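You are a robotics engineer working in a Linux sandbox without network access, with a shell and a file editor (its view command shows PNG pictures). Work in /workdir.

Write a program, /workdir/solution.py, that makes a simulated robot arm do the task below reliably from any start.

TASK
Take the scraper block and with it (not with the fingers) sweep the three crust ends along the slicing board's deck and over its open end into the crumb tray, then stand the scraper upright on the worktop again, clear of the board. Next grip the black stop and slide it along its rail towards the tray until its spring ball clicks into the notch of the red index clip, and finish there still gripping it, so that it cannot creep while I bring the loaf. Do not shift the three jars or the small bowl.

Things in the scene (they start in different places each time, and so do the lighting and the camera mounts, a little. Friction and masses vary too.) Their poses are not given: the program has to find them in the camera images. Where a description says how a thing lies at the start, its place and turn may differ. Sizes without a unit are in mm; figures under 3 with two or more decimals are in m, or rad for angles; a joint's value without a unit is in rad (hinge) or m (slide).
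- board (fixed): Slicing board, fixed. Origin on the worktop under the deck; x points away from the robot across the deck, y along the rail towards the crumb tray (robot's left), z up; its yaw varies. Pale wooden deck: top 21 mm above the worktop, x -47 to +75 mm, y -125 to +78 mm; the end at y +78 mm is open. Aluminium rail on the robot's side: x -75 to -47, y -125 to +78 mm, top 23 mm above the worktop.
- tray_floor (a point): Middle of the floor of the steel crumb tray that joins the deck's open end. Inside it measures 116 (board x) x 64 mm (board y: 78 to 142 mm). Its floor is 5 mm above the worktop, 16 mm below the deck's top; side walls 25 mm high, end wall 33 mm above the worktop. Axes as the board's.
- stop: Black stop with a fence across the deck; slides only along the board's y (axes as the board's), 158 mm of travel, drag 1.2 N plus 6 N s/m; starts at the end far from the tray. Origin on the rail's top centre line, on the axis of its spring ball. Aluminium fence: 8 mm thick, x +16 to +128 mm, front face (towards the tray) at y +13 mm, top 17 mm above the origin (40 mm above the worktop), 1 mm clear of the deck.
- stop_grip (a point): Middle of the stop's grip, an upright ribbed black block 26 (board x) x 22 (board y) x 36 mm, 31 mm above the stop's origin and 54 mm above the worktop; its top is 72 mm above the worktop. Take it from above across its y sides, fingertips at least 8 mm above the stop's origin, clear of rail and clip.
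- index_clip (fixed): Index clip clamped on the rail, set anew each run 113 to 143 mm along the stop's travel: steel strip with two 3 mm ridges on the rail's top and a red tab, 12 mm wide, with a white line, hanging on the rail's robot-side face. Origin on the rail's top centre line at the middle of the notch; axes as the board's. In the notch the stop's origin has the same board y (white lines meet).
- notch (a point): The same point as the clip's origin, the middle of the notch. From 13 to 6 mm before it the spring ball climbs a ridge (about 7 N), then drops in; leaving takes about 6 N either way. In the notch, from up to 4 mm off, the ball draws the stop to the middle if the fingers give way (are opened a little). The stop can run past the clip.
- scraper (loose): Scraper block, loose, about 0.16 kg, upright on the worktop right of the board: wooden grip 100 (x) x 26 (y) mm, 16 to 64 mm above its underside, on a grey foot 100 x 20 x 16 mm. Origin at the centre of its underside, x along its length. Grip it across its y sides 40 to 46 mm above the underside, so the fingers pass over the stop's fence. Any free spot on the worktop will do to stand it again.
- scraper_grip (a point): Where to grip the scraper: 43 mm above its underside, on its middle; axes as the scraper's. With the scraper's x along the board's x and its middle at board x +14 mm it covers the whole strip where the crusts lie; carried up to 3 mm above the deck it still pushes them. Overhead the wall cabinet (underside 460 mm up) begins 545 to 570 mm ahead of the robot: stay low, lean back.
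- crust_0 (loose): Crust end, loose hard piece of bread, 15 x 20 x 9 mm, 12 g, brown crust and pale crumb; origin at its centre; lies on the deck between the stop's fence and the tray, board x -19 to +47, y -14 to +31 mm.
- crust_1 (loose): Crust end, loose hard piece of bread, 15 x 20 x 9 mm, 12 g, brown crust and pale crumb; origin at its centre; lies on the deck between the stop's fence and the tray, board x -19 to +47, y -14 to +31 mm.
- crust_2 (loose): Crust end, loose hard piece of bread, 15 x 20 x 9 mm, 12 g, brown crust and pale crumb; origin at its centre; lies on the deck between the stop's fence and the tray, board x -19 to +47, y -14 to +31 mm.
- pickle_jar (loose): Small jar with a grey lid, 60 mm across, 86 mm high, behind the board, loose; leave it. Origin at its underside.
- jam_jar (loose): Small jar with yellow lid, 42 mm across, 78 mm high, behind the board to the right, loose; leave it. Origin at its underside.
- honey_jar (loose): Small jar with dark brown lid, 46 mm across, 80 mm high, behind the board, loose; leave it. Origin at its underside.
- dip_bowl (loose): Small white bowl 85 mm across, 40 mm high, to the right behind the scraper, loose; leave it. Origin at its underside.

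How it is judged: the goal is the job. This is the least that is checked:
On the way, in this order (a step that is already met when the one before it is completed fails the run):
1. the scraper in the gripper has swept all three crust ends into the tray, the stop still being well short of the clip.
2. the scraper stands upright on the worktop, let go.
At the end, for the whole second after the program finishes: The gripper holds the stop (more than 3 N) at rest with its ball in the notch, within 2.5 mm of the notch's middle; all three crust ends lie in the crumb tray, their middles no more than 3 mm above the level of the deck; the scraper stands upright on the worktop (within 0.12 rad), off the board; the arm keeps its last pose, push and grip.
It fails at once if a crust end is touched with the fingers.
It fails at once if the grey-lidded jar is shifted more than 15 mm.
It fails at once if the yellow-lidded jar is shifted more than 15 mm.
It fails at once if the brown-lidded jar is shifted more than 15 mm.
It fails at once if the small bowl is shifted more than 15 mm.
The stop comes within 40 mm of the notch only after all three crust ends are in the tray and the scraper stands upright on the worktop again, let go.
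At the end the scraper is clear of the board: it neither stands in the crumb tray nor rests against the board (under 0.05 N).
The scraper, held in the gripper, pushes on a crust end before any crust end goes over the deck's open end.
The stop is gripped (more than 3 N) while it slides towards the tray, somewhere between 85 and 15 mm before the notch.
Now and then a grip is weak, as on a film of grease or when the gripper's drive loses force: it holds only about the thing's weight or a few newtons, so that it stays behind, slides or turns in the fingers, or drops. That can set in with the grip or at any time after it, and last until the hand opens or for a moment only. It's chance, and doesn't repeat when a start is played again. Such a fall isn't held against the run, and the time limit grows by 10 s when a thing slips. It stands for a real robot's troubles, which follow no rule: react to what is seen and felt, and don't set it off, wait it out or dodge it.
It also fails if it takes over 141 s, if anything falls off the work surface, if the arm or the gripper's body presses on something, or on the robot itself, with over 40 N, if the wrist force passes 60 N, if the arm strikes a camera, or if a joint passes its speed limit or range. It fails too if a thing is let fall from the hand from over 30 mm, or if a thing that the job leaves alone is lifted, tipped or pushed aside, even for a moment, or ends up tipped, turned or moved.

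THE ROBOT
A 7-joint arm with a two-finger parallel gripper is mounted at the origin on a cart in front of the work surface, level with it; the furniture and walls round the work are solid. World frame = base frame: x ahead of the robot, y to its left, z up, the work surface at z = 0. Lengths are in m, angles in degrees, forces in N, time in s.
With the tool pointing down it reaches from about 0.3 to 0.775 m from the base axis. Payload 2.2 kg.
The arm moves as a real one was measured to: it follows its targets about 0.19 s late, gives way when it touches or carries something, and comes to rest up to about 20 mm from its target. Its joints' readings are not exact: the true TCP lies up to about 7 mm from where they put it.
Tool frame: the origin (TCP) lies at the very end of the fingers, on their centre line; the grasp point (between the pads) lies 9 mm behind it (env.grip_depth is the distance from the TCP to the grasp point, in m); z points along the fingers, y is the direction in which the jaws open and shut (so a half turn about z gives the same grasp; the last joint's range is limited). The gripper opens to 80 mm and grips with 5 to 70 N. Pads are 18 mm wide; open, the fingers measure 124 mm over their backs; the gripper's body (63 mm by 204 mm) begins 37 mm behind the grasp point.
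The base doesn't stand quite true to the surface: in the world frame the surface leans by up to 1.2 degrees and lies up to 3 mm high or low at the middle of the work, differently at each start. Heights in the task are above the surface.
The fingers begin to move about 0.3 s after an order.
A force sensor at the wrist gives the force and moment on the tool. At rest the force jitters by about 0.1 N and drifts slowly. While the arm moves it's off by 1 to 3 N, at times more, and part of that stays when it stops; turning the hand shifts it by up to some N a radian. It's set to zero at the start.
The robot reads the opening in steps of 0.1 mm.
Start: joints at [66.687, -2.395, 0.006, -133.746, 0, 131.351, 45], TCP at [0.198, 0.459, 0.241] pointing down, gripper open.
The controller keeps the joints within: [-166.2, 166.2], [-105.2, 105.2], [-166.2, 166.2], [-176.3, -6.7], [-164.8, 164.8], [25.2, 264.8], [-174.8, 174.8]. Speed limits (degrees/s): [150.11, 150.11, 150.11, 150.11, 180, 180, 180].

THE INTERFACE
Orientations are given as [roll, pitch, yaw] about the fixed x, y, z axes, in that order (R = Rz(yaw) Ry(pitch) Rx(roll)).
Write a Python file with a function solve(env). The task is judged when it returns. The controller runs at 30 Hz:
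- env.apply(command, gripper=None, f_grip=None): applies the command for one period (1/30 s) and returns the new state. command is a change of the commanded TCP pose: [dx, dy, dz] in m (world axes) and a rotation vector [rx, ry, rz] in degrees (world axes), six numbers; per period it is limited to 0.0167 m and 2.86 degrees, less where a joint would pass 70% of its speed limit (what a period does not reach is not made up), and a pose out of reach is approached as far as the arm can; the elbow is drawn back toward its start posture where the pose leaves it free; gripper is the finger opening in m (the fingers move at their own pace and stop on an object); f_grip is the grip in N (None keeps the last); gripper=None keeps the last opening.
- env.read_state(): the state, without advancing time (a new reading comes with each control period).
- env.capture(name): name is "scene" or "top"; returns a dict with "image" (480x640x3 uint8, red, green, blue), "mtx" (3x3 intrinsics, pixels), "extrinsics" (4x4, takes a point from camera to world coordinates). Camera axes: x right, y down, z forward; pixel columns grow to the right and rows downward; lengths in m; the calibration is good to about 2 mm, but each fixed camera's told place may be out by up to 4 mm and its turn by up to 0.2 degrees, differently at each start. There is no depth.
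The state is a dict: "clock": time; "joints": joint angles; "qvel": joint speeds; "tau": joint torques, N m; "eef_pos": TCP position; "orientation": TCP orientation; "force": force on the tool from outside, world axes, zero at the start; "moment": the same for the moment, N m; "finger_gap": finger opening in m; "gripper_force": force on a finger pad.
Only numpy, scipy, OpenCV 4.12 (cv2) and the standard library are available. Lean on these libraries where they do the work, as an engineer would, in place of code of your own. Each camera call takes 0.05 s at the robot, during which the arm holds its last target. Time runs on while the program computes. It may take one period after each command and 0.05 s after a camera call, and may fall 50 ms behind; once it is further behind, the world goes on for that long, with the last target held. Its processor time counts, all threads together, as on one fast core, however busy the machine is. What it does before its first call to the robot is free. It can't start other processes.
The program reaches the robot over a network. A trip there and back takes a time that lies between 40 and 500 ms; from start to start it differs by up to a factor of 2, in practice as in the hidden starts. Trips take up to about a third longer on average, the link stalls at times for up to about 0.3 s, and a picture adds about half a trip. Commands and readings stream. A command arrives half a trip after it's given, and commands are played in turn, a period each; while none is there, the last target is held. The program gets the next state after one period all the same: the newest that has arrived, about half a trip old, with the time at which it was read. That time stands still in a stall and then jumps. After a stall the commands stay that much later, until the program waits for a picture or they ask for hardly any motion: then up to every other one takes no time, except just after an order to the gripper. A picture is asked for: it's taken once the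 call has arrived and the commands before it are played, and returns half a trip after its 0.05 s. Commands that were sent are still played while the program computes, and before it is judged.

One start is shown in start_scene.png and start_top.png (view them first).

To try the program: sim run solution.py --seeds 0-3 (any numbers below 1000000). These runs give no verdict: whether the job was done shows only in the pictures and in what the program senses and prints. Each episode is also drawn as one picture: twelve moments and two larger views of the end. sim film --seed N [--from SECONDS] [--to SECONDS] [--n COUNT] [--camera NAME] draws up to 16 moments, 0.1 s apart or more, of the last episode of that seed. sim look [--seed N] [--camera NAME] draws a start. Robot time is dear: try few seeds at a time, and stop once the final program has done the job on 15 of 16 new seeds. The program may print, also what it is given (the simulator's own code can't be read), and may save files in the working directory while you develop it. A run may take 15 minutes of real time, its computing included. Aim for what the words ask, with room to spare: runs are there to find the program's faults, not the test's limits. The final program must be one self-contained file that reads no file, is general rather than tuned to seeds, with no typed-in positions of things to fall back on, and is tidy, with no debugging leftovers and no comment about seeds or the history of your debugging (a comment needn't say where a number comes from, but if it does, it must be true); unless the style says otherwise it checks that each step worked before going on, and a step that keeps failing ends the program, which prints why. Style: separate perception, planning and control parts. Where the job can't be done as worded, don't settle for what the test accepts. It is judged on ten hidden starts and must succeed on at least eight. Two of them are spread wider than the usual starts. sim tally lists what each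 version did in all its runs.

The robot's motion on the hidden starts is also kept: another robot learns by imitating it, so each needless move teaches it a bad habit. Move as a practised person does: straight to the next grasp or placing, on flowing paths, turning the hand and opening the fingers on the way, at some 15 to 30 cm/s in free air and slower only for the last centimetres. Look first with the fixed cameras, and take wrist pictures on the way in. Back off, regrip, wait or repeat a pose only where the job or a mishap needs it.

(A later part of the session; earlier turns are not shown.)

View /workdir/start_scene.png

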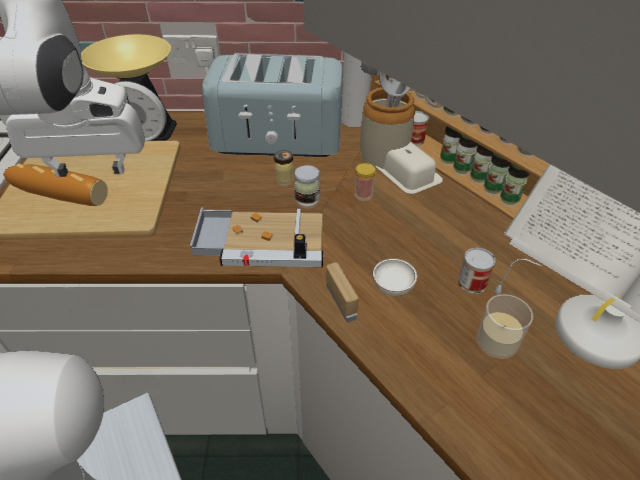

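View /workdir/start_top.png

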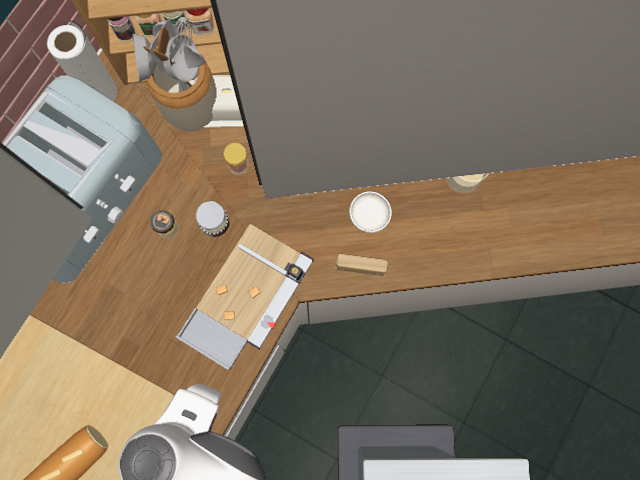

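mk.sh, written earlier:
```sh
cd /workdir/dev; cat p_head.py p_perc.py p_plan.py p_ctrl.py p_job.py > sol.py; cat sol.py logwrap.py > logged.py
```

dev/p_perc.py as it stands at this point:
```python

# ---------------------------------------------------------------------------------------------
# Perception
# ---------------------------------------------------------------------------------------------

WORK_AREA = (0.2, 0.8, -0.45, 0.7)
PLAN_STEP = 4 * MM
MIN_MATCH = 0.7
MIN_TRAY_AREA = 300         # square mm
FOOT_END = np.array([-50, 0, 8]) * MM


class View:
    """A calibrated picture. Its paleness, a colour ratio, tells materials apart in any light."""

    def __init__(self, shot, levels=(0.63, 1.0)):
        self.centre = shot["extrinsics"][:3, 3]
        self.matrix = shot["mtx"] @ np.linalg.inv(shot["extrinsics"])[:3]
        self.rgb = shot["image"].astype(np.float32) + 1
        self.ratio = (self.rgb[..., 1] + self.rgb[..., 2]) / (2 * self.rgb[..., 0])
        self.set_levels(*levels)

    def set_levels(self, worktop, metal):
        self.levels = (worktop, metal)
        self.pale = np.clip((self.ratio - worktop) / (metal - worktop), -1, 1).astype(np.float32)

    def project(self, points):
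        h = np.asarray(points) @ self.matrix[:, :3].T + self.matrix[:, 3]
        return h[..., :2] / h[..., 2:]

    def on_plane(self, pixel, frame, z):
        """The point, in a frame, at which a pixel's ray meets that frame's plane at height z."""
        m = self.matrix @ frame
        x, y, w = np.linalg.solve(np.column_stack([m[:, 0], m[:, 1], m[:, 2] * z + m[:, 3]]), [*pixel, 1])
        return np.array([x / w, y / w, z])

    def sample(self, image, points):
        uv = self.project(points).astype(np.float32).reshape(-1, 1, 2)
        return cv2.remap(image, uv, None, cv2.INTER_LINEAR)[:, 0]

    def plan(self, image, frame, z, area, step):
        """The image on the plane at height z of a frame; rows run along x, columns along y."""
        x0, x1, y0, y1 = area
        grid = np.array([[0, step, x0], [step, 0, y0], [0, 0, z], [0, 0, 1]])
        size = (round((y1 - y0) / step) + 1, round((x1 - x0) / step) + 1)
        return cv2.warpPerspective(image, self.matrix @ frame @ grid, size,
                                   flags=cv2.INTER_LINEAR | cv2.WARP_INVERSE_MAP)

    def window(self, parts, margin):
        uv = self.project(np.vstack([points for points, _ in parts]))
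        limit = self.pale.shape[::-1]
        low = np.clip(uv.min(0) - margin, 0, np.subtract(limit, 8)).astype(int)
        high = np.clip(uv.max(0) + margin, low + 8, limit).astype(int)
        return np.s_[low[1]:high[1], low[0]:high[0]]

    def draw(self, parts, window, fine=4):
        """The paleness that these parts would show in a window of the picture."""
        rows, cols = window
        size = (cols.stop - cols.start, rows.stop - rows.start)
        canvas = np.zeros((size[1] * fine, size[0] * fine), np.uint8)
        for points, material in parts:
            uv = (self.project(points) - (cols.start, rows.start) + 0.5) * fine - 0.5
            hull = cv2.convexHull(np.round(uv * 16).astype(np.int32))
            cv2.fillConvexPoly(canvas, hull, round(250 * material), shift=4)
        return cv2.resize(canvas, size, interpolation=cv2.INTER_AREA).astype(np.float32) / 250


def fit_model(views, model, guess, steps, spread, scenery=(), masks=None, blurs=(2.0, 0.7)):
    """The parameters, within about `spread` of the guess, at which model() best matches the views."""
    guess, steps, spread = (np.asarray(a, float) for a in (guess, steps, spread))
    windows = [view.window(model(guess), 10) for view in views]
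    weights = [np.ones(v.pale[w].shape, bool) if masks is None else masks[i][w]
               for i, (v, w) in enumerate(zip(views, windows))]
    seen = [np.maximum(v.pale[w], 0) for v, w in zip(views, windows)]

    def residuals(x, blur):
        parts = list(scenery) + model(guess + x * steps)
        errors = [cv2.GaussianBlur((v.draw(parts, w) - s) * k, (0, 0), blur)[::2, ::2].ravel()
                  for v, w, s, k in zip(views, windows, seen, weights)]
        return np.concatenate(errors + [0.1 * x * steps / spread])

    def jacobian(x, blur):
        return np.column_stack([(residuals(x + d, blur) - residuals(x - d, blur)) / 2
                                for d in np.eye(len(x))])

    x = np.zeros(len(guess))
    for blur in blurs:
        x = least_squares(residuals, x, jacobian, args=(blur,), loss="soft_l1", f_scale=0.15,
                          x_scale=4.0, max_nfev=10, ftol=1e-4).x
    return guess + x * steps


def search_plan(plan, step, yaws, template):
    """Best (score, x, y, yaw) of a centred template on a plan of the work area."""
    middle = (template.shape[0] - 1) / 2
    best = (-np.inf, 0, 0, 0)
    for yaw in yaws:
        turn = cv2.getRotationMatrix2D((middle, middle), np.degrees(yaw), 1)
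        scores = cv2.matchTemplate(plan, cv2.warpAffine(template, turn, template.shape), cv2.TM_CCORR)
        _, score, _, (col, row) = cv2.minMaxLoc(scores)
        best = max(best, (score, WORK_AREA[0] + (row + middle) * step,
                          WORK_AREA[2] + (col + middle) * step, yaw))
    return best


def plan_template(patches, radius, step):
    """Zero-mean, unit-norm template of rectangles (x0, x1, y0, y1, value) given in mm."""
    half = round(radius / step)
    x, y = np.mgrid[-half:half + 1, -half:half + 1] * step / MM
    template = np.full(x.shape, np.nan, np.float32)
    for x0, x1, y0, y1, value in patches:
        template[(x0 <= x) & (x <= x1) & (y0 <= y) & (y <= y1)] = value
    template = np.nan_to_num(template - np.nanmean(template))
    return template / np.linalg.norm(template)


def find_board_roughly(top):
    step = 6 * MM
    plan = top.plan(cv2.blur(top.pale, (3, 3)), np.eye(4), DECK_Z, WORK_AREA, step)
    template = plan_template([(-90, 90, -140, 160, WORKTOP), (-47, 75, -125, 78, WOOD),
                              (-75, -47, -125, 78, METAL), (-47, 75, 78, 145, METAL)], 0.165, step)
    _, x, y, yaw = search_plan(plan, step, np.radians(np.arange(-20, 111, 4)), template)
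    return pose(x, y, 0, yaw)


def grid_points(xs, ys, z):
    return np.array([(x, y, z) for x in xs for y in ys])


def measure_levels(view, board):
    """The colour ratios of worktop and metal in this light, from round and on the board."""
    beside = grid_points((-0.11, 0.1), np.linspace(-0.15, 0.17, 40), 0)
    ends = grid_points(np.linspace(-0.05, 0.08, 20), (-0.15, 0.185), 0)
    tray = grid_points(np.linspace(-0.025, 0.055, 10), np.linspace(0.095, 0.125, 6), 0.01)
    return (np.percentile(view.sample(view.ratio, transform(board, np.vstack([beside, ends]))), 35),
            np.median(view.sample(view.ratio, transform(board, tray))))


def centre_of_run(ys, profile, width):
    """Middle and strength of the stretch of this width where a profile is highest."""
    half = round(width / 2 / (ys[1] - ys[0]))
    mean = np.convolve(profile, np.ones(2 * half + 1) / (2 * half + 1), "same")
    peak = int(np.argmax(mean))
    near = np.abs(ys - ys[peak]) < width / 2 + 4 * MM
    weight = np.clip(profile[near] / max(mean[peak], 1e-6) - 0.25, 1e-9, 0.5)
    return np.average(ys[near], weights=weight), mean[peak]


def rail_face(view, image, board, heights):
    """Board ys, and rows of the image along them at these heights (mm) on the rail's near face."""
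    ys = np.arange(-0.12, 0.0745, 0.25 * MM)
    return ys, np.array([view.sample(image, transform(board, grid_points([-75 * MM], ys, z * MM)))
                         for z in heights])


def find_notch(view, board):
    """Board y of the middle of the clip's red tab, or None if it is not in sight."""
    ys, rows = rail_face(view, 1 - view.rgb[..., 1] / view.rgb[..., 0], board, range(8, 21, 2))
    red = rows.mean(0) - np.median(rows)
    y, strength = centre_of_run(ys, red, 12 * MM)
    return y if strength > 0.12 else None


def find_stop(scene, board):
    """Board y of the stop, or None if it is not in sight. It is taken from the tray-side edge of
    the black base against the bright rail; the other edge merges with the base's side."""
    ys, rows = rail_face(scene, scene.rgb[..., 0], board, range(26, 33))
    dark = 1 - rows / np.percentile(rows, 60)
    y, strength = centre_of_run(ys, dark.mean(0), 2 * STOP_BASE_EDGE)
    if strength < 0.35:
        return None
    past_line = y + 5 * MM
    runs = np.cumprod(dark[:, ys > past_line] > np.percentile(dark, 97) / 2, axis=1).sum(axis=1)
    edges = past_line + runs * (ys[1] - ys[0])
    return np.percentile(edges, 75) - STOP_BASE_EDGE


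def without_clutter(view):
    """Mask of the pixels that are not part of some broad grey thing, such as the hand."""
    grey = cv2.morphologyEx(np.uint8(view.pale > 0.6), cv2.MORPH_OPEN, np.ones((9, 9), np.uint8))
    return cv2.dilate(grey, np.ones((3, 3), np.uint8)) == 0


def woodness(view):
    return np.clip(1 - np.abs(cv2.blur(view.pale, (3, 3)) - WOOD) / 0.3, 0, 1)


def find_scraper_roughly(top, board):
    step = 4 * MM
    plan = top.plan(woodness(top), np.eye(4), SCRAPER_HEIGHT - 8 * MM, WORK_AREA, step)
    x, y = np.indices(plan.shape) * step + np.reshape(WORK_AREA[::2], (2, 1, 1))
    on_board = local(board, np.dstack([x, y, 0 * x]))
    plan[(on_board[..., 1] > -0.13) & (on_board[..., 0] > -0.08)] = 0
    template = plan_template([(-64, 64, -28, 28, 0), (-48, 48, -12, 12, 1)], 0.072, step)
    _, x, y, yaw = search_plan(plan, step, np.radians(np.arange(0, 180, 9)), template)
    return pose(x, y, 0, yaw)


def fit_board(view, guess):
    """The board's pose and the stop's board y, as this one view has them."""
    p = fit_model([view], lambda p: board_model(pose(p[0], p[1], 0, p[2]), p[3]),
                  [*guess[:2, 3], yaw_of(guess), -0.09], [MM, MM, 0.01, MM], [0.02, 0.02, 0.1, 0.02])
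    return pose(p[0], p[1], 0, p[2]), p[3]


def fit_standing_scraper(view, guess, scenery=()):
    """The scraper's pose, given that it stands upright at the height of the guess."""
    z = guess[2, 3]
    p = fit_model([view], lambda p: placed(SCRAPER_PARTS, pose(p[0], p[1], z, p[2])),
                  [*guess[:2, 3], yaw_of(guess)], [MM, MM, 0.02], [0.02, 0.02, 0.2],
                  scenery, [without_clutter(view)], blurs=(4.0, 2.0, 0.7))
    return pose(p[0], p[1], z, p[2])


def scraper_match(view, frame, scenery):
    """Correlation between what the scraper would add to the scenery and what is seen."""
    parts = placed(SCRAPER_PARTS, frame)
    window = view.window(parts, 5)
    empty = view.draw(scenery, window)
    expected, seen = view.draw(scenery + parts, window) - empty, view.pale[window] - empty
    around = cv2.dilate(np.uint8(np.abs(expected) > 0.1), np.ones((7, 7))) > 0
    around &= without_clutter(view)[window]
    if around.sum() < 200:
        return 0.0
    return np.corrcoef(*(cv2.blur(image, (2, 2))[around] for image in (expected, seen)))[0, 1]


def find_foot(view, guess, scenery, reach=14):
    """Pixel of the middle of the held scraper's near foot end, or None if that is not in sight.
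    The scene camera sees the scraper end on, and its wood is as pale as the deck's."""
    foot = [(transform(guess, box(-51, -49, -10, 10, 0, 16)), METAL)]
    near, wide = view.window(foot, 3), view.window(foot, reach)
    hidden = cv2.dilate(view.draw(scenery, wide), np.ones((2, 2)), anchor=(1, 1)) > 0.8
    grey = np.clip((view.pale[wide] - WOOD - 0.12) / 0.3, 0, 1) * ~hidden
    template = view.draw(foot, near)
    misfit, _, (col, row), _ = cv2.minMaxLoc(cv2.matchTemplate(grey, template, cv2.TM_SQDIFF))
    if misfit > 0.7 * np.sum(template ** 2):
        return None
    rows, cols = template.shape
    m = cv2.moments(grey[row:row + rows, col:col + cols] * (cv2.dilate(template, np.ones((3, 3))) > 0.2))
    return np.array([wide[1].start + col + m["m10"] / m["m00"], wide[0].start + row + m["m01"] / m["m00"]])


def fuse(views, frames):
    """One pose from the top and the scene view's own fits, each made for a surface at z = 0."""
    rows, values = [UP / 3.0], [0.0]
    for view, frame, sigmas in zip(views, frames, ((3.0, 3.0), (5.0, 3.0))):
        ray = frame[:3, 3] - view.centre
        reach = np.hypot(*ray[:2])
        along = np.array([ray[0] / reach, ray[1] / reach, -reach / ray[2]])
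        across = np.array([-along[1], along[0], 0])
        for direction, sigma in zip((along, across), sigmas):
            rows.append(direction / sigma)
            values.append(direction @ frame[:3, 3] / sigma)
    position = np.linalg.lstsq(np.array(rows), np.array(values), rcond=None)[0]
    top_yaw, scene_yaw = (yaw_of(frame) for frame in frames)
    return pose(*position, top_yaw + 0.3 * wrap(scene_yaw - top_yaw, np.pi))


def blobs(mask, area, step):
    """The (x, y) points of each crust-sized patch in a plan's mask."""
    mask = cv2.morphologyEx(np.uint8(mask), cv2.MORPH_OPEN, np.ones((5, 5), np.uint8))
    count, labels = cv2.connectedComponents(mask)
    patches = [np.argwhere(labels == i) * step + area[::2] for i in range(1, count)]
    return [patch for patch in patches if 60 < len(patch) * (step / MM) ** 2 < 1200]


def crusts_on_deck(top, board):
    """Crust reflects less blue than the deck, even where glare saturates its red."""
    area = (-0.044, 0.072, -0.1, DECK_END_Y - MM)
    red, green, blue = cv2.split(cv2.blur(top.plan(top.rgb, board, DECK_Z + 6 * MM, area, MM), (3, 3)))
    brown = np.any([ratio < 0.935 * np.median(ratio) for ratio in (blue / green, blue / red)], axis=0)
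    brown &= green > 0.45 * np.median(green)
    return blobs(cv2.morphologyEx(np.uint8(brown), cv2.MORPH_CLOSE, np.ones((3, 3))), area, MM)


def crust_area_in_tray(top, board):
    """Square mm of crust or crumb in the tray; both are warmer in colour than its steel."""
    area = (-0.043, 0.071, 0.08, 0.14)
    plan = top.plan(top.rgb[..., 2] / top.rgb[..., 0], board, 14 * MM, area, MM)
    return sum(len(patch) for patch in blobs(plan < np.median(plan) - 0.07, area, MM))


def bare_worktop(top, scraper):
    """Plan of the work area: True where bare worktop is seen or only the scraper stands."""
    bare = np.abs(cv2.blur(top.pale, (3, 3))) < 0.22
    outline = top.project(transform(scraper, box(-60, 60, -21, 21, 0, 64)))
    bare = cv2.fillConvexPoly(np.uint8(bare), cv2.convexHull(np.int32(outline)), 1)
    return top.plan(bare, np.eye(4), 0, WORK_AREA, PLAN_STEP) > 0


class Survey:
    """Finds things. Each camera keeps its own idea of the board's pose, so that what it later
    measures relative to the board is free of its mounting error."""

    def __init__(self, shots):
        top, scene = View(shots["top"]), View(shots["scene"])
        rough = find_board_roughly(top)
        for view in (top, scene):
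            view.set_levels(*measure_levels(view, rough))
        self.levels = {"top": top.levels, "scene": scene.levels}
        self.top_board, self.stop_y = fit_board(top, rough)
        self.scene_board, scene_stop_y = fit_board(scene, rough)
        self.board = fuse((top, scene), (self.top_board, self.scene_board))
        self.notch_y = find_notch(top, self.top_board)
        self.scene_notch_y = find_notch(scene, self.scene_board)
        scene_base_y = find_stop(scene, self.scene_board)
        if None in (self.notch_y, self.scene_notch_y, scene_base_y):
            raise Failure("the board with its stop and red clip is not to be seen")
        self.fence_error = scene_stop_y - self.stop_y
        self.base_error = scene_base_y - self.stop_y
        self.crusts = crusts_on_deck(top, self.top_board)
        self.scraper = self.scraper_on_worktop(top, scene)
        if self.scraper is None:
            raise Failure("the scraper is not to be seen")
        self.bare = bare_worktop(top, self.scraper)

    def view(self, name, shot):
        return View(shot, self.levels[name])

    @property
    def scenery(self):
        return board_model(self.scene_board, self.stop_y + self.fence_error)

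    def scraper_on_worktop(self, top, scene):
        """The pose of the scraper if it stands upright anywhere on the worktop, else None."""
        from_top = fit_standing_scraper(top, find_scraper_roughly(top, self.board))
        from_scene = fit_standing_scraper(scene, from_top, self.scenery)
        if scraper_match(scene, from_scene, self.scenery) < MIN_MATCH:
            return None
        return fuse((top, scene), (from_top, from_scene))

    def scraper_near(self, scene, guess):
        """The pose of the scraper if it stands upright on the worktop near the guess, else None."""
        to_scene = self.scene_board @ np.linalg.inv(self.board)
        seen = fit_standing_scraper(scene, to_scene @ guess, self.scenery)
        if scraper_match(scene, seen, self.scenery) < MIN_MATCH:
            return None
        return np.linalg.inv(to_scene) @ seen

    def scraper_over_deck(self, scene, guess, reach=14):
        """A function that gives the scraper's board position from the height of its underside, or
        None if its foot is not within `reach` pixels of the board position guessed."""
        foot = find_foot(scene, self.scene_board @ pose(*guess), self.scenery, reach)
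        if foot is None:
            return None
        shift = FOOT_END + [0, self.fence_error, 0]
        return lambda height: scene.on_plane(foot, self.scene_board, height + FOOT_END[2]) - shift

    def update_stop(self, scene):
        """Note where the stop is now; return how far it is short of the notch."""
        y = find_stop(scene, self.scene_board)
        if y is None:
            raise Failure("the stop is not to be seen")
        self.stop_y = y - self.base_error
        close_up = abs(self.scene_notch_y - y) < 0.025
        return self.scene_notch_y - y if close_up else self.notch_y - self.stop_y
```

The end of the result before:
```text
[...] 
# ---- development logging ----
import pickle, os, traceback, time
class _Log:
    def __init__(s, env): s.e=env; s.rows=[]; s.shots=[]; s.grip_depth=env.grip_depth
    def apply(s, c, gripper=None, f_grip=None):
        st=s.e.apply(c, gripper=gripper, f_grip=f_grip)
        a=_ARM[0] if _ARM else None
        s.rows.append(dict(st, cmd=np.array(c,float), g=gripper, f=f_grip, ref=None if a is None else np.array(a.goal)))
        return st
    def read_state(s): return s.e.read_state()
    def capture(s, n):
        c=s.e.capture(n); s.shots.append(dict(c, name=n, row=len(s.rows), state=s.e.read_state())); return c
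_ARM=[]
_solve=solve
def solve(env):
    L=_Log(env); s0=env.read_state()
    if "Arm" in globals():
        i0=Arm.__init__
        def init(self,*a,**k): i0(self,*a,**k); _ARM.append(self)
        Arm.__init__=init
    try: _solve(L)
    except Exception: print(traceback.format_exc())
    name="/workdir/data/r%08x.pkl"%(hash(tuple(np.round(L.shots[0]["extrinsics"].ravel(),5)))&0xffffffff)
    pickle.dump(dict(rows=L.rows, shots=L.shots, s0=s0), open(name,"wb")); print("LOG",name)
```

```bash
cd /workdir; sim run solution.py --seeds 100-103
```

```text
seed 100: ran (24.92 s, 0.18 s of it while the program computed)
  peaks (forces smoothed over 0.04 s; joint_speed as a share of its limit): {'wrist_N': 9.23, 'joint_speed': 0.47}
  printed:
    The scraper has slipped in the fingers; gripping it anew.
    Done: crust ends in the tray, scraper standing, stop held in the notch.
seed 101: ran (24.16 s, 0.17 s of it while the program computed)
  peaks (forces smoothed over 0.04 s; joint_speed as a share of its limit): {'wrist_N': 10.91, 'joint_speed': 0.32}
  printed:
    Done: crust ends in the tray, scraper standing, stop held in the notch.
seed 102: ran (23.22 s, 0.17 s of it while the program computed)
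  peaks (forces smoothed over 0.04 s; joint_speed as a share of its limit): {'wrist_N': 9.79, 'joint_speed': 0.36}
  printed:
    Done: crust ends in the tray, scraper standing, stop held in the notch.
seed 103: ran (17.29 s, 0.16 s of it while the program computed)
  peaks (forces smoothed over 0.04 s; joint_speed as a share of its limit): {'wrist_N': 9.32, 'joint_speed': 0.33}
  printed:
    Stopped: the crust ends are neither on the deck nor in the tray.
seed 100 drawn, picture: /workdir/pics/film_47_100.png
seed 101 drawn, picture: /workdir/pics/film_47_101.png
seed 102 drawn, picture: /workdir/pics/film_47_102.png
seed 103 drawn, picture: /workdir/pics/film_47_103.png
4 run
```

View /workdir/pics/film_47_103.png

View /workdir/pics/film_47_100.png

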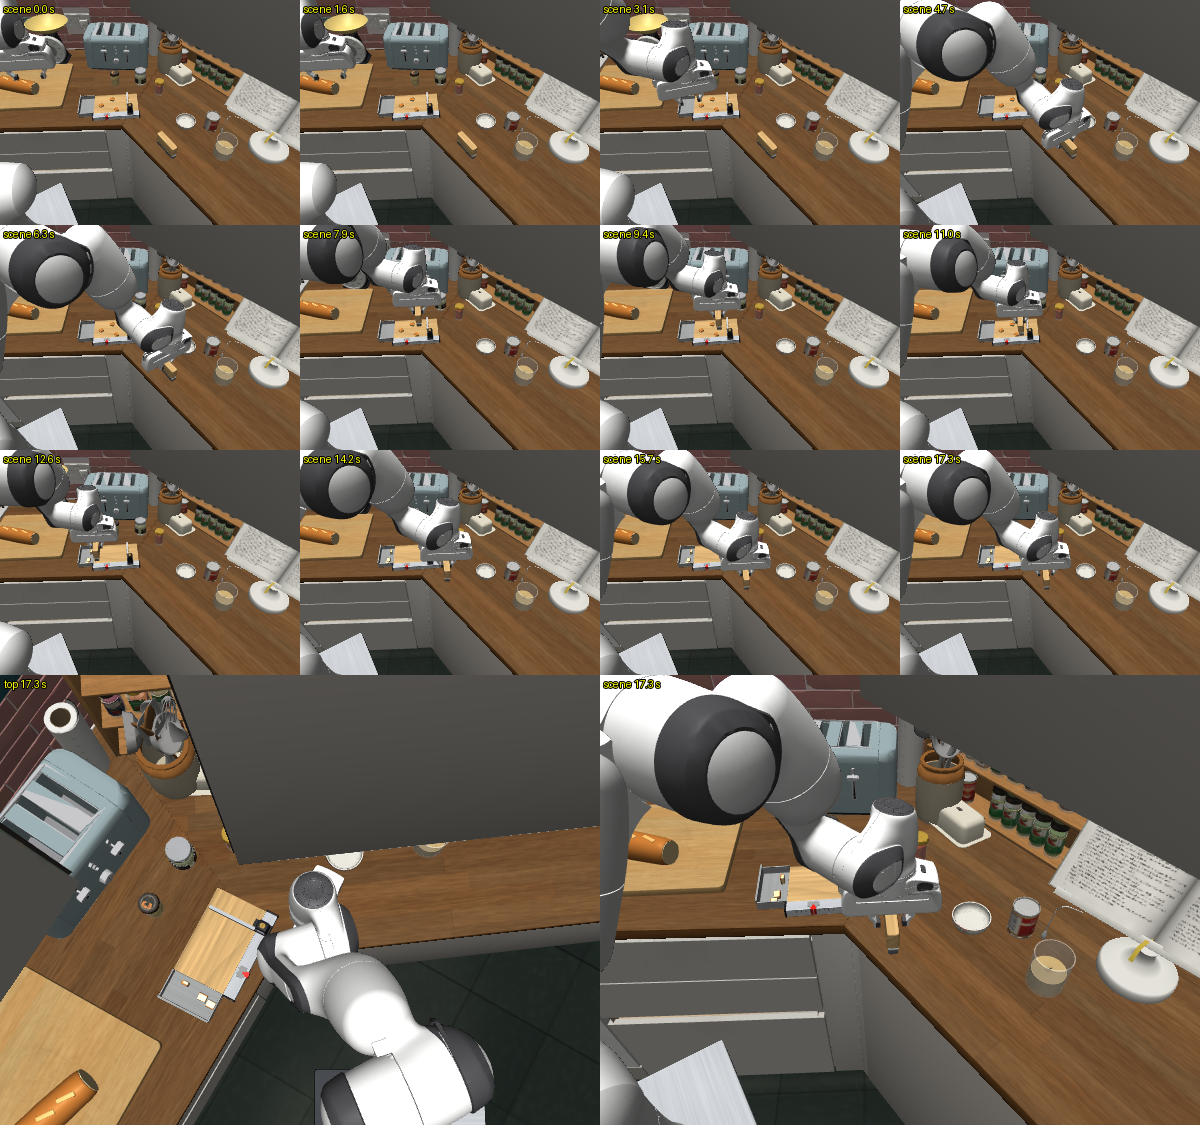

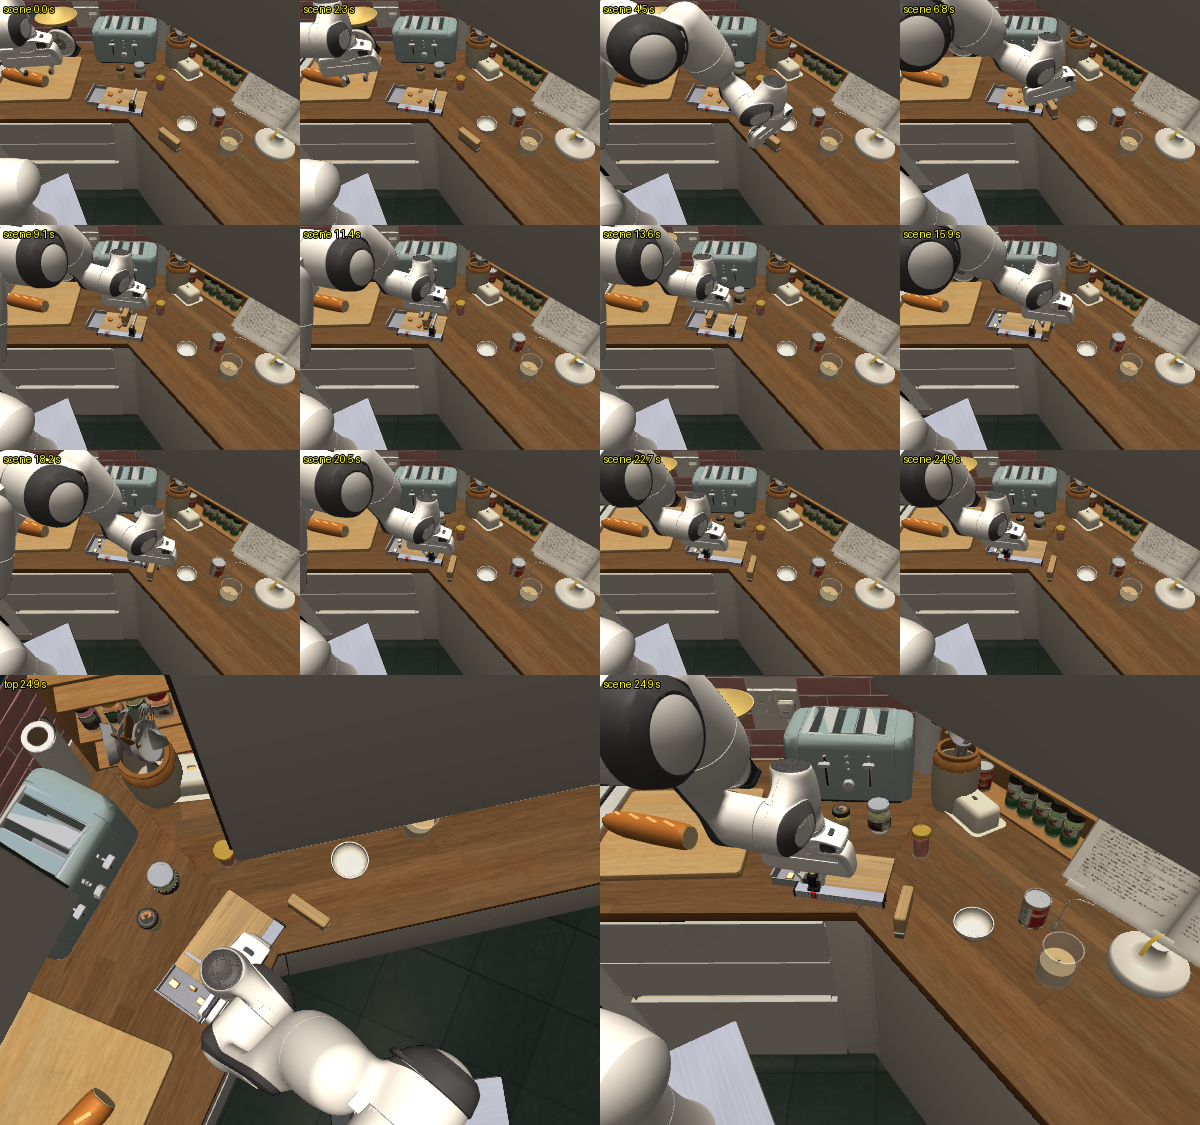

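```bash
cd /workdir; sim run dev/logged.py --seeds 100,103 | sed 's/ err \[.*F /  F/'; cat dev/t12.py | head -40; ls data | wc -l
```

```text
seed 100: ran (22.4 s, 0.23 s of it while the program computed)
  peaks (forces smoothed over 0.04 s; joint_speed as a share of its limit): {'wrist_N': 9.83, 'joint_speed': 0.47}
  printed:
    5.0 gripped  F[-0.7  0.3  1.6]
    8.1 hover [-0.4 -0.1 -0. ] 1.3 16.2 -43.5  F[-0.4 -0.3 -2. ]
    9.6 touch -0.4 -2.0  F[-0.5 -0.6  1.7]
    9.6 landed [-0.8 -0.2 -0. ] [ 15.8 -44.5  54.4]  F[-0.5 -0.6  1.7]
    14.1 touch -0.8 -1.8  F[-1.1 -0.1  1.9]
    14.9 crusts 0 966  F[0.3 0.4 0.3]
    17.9 stop 113.3 True 94.9  F[ 0.4  0.7 -1.9]
    20.9 way 0.7  F[-0.   1.7 -1.8]
    Done: crust ends in the tray, scraper standing, stop held in the notch.
    LOG /workdir/data/re775e0fd.pkl
seed 103: ran (17.29 s, 0.15 s of it while the program computed)
  peaks (forces smoothed over 0.04 s; joint_speed as a share of its limit): {'wrist_N': 8.96, 'joint_speed': 0.33}
  printed:
    5.1 gripped  F[-0.2 -0.1 -0.5]
    8.6 hover [-1.2  5.2 -0. ] 3.7 9.0 -52.5  F[-0.  -0.2 -1.8]
    10.1 touch -0.5 -1.7  F[-0.8 -1.2  2.8]
    10.1 landed [-1.8  5.2 -0. ] [  8.4 -53.2  55.9]  F[-0.8 -1.2  2.8]
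    14.9 touch -1.5 -1.8  F[-1.2 -0.1  1.5]
    15.7 crusts 0 91  F[-1.   0.2  1.4]
    Stopped: the crust ends are neither on the deck nor in the tray.
    LOG /workdir/data/r488be56a.pkl
seed 100 drawn, picture: /workdir/pics/film_49_100.png
seed 103 drawn, picture: /workdir/pics/film_49_103.png
2 run
import sol; from sol import *; import pickle,sys,glob
for f in sorted(glob.glob("../data/r*")):
    S=pickle.load(open(f,'rb'))['shots']; sv=Survey({s['name']:s for s in S[:2]}); sol.FINGER_ROOM=0.028
    p=parking_spot(sv.bare,sv.board,sv.scraper); x,y=sweep_start(sv.stop_y,sv.crusts)
    print(f[8:17],round(scraper_opening(sv.bare,sv.scraper)*1e3),p is sv.scraper,np.round(local(sv.board,p[:3,3])[:2]*1e3),"lane",round(x*1e3),"margin",round((y-sv.stop_y-0.026)*1e3,1),"crust x",[round(c[:,0].mean()*1e3) for c in sv.crusts])
38
```

```bash
cd /workdir/dev; cat > t13.py <<'E'
from sol import *; import pickle,glob
tiles=[]
area = (-0.043, 0.071, 0.08, 0.14)
for f in sorted(glob.glob("../data/r*")):
    S=pickle.load(open(f,'rb'))['shots']; sv=Survey({s['name']:s for s in S[:2]})
    tops=[s for s in S if s['name']=='top']
    if len(tops)<2: continue
    a,b=[sv.view('top',s) for s in (tops[0],tops[-1])]
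    pa,pb=[v.plan(v.rgb,sv.top_board,14*MM,area,MM) for v in (a,b)]
    d=np.abs(pb/pa-1).max(2)
    ar=[sum(len(p) for p in blobs(d>t,area,MM)) for t in (0.1,0.15,0.2)]
    print(f[8:17],crust_area_in_tray(b,sv.top_board),ar,[len(blobs(d>t,area,MM)) for t in (.1,.15,.2)],round(float(np.median(d)),3), len(crusts_on_deck(b,sv.top_board)))
    tiles.append(np.hstack([np.uint8(np.clip(pb,0,255))[...,::-1],np.dstack([np.uint8((d>0.15)*255)]*3)]))
while len(tiles)%8: tiles.append(tiles[0]*0)
im=np.vstack([np.hstack(tiles[i:i+8]) for i in range(0,len(tiles),8)])
cv2.imwrite('../pics/z1.png',cv2.resize(im,None,fx=1.6,fy=1.6))
E
python3 t13.py
```

View /workdir/pics/z1.png

```text
r0b9ebf45 1004 [1258, 1008, 313] [2, 2, 2] 0.092 0
r1e0cd379 960 [1875, 678, 142] [7, 4, 1] 0.103 0
r23e5092b 795 [0, 965, 768] [0, 3, 3] 0.118 0
r2527bd74 735 [0, 0, 758] [0, 0, 3] 0.175 0
r2994abfa 799 [0, 564, 96] [0, 4, 1] 0.143 0
r2e3ef651 885 [2613, 967, 647] [11, 2, 2] 0.103 0
r31d5b37b 882 [0, 0, 1015] [0, 0, 3] 0.184 0
r32b0c0e9 508 [0, 0, 454] [0, 0, 3] 0.187 0
r3320c756 815 [0, 0, 172] [0, 0, 1] 0.185 0
r3952cbbe 706 [0, 671, 374] [0, 2, 2] 0.124 0
r428826d0 1001 [0, 0, 606] [0, 0, 4] 0.194 0
r48153e98 1054 [1285, 397, 367] [3, 1, 1] 0.082 0
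r488be56a 91 [0, 0, 242] [0, 0, 3] 0.183 0
r4f6c36d5 645 [759, 613, 251] [2, 2, 1] 0.053 0
r54ce8dde 697 [0, 0, 540] [0, 0, 2] 0.164 0
r565091bb 704 [0, 797, 271] [0, 2, 1] 0.134 0
r664c7d1e 615 [852, 697, 645] [2, 2, 2] 0.095 1
r77eec2ef 864 [0, 968, 680] [0, 2, 2] 0.107 0
r83686ab4 876 [0, 0, 786] [0, 0, 3] 0.162 0
r8606924c 1173 [0, 209, 0] [0, 1, 0] 0.131 0
r8c7baf94 995 [0, 1415, 845] [0, 4, 2] 0.141 0
ra323f307 969 [1440, 522, 142] [3, 2, 1] 0.1 0
ra8607f6b 769 [913, 309, 259] [3, 2, 2] 0.065 0
raaadf2cd 489 [0, 0, 0] [0, 0, 0] 0.205 0
rad2a7483 1146 [1220, 895, 534] [2, 3, 3] 0.071 0
rdfea280c 749 [0, 0, 0] [0, 0, 0] 0.212 0
re078d82e 0 [0, 0, 3110] [0, 0, 12] 0.203 2
re775e0fd 966 [0, 0, 109] [0, 0, 1] 0.178 0
rf385567c 959 [0, 770, 486] [0, 3, 1] 0.129 0
```

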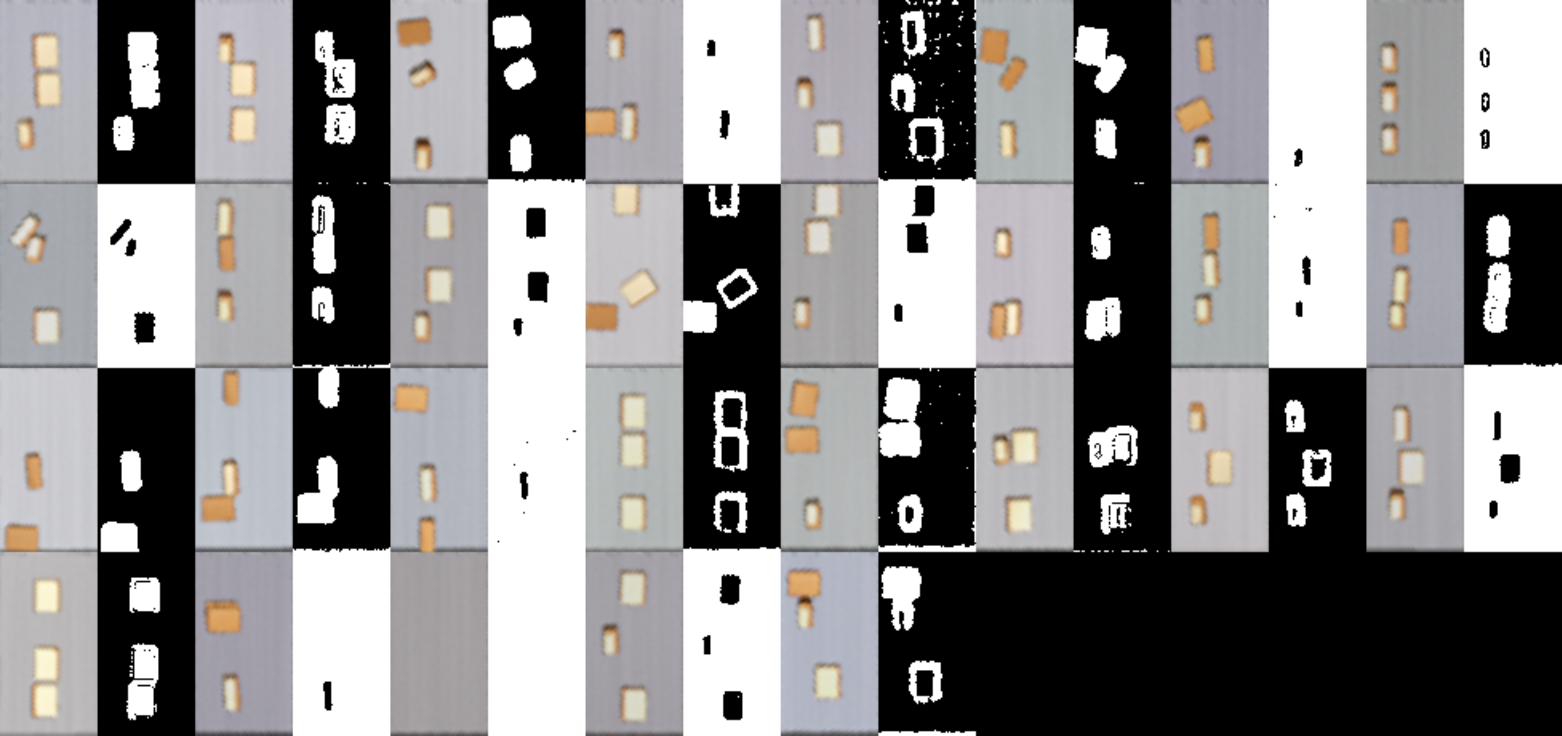

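```bash
cd /workdir/dev; python3 - <<'E'
s=open('p_perc.py').read()
a=s.index("def crust_area_in_tray"); b=s.index("def bare_worktop")
s=s[:a]+'''def crust_area_in_tray(top, board):
    """Square mm of the tray that differ from the even colour of its floor."""
    plan = top.plan(top.rgb, board, 14 * MM, (-0.043, 0.071, 0.08, 0.14), MM)
    covered = np.abs(plan / np.median(plan, axis=(0, 1)) - 1).max(axis=2) > 0.08
    covered = cv2.morphologyEx(np.uint8(covered), cv2.MORPH_CLOSE, np.ones((3, 3)))
    return int(cv2.morphologyEx(covered, cv2.MORPH_OPEN, np.ones((5, 5))).sum())


'''+s[b:]
open('p_perc.py','w').write(s)
E
sh mk.sh; cat > t13.py <<'E'
from sol import *; import pickle,glob,os,time
for f in sorted(glob.glob("../data/r*"),key=os.path.getmtime):
    D=pickle.load(open(f,'rb')); S=D['shots']; sv=Survey({s['name']:s for s in S[:2]})
    tops=[s for s in S if s['name']=='top']
    if len(tops)<2: continue
    a,b=[sv.view('top',s) for s in (tops[0],tops[-1])]
    print(f[8:17],time.ctime(os.path.getmtime(f))[11:19],len(D['rows']),[s['name'][0]+str(s['row']) for s in S],crust_area_in_tray(a,sv.top_board),crust_area_in_tray(b,sv.top_board), len(sv.crusts),[np.round(c.mean(0)*1e3) for c in crusts_on_deck(b,sv.top_board)])
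    if '664c' in f: cv2.imwrite('../pics/z1.png',np.hstack([cv2.resize(t['image'][150:400,120:370,::-1],None,fx=3,fy=3) for t in (tops[0],tops[-1])]))
E
python3 t13.py
```

View /workdir/pics/z1.png

```text
r664c7d1e 05:49:57 591 ['t0', 's0', 's206', 's238', 't391', 's503', 's591'] 102 765 3 [array([-28., -12.])]
r2e3ef651 05:49:57 665 ['t0', 's0', 's211', 's243', 't379', 's491', 's665'] 78 1071 3 []
ra323f307 05:49:58 652 ['t0', 's0', 's201', 's234', 't371', 's475', 's652'] 183 1232 3 []
r31d5b37b 05:55:15 535 ['t0', 's0', 's174', 't360', 's430', 's535'] 183 1135 3 []
r4f6c36d5 05:55:17 574 ['t0', 's0', 's193', 't384', 's452', 's574'] 197 950 3 []
r2994abfa 05:55:19 568 ['t0', 's0', 's214', 't390', 's456', 's568'] 183 1096 3 []
rdfea280c 05:55:20 537 ['t0', 's0', 's189', 't367', 's436', 's537'] 214 1052 3 []
r32b0c0e9 05:55:32 567 ['t0', 's0', 's188', 't384', 's453', 's567'] 174 898 3 []
rf385567c 06:04:04 489 ['t0', 's0', 's175', 't349', 's419', 's489'] 231 1278 3 []
r0b9ebf45 06:04:05 490 ['t0', 's0', 's190', 't358', 's425', 's490'] 183 1225 3 []
r8c7baf94 06:04:08 490 ['t0', 's0', 's193', 't359', 's421', 's490'] 236 1349 3 []
r23e5092b 06:04:09 604 ['t0', 's0', 's188', 't380', 's440', 's515', 's604'] 244 1183 3 []
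r8606924c 06:04:22 502 ['t0', 's0', 's188', 't360', 's427', 's502'] 174 1430 3 []
r3320c756 06:06:39 509 ['t0', 's0', 's174', 't352', 's438', 's509'] 183 1090 3 []
r54ce8dde 06:07:01 497 ['t0', 's0', 's197', 't366', 's432', 's497'] 183 963 3 []
r565091bb 06:07:02 499 ['t0', 's0', 's187', 't370', 's431', 's499'] 183 967 3 []
raaadf2cd 06:07:03 507 ['t0', 's0', 's200', 't379', 's440', 's507'] 183 1121 3 []
r1e0cd379 06:07:03 518 ['t0', 's0', 's195', 't380', 's449', 's518'] 188 1190 3 []
ra8607f6b 06:07:19 459 ['t0', 's0', 's165', 't326', 's394', 's459'] 0 829 3 []
r77eec2ef 06:07:20 483 ['t0', 's0', 's183', 't350', 's414', 's483'] 244 1196 3 []
r3952cbbe 06:07:21 510 ['t0', 's0', 's191', 't381', 's440', 's510'] 183 968 3 []
r428826d0 06:07:23 507 ['t0', 's0', 's184', 't365', 's432', 's507'] 183 1262 3 []
r83686ab4 06:07:37 500 ['t0', 's0', 's189', 't362', 's429', 's500'] 195 1164 3 []
re078d82e 06:10:03 1134 ['t0', 's0', 's161', 's249', 't463', 's558', 't657', 's752', 't851', 's946', 't1046', 's1134'] 183 183 3 [array([-28.,  60.]), array([35., 62.])]
r2527bd74 06:14:32 622 ['t0', 's0', 's175', 's318', 't490', 's555', 's622'] 183 1066 3 []
r48153e98 06:15:25 751 ['t0', 's0', 's201', 's246', 't300', 's300', 's430', 't614', 's677', 's751'] 183 1318 3 []
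rad2a7483 06:15:52 729 ['t0', 's0', 's165', 't233', 's233', 's414', 't599', 's661', 's729'] 36 1234 3 []
r488be56a 06:17:58 379 ['t0', 's0', 's189', 't379'] 205 1212 3 []
re775e0fd 06:18:02 503 ['t0', 's0', 's187', 't370', 's435', 's503'] 183 1246 3 []
```

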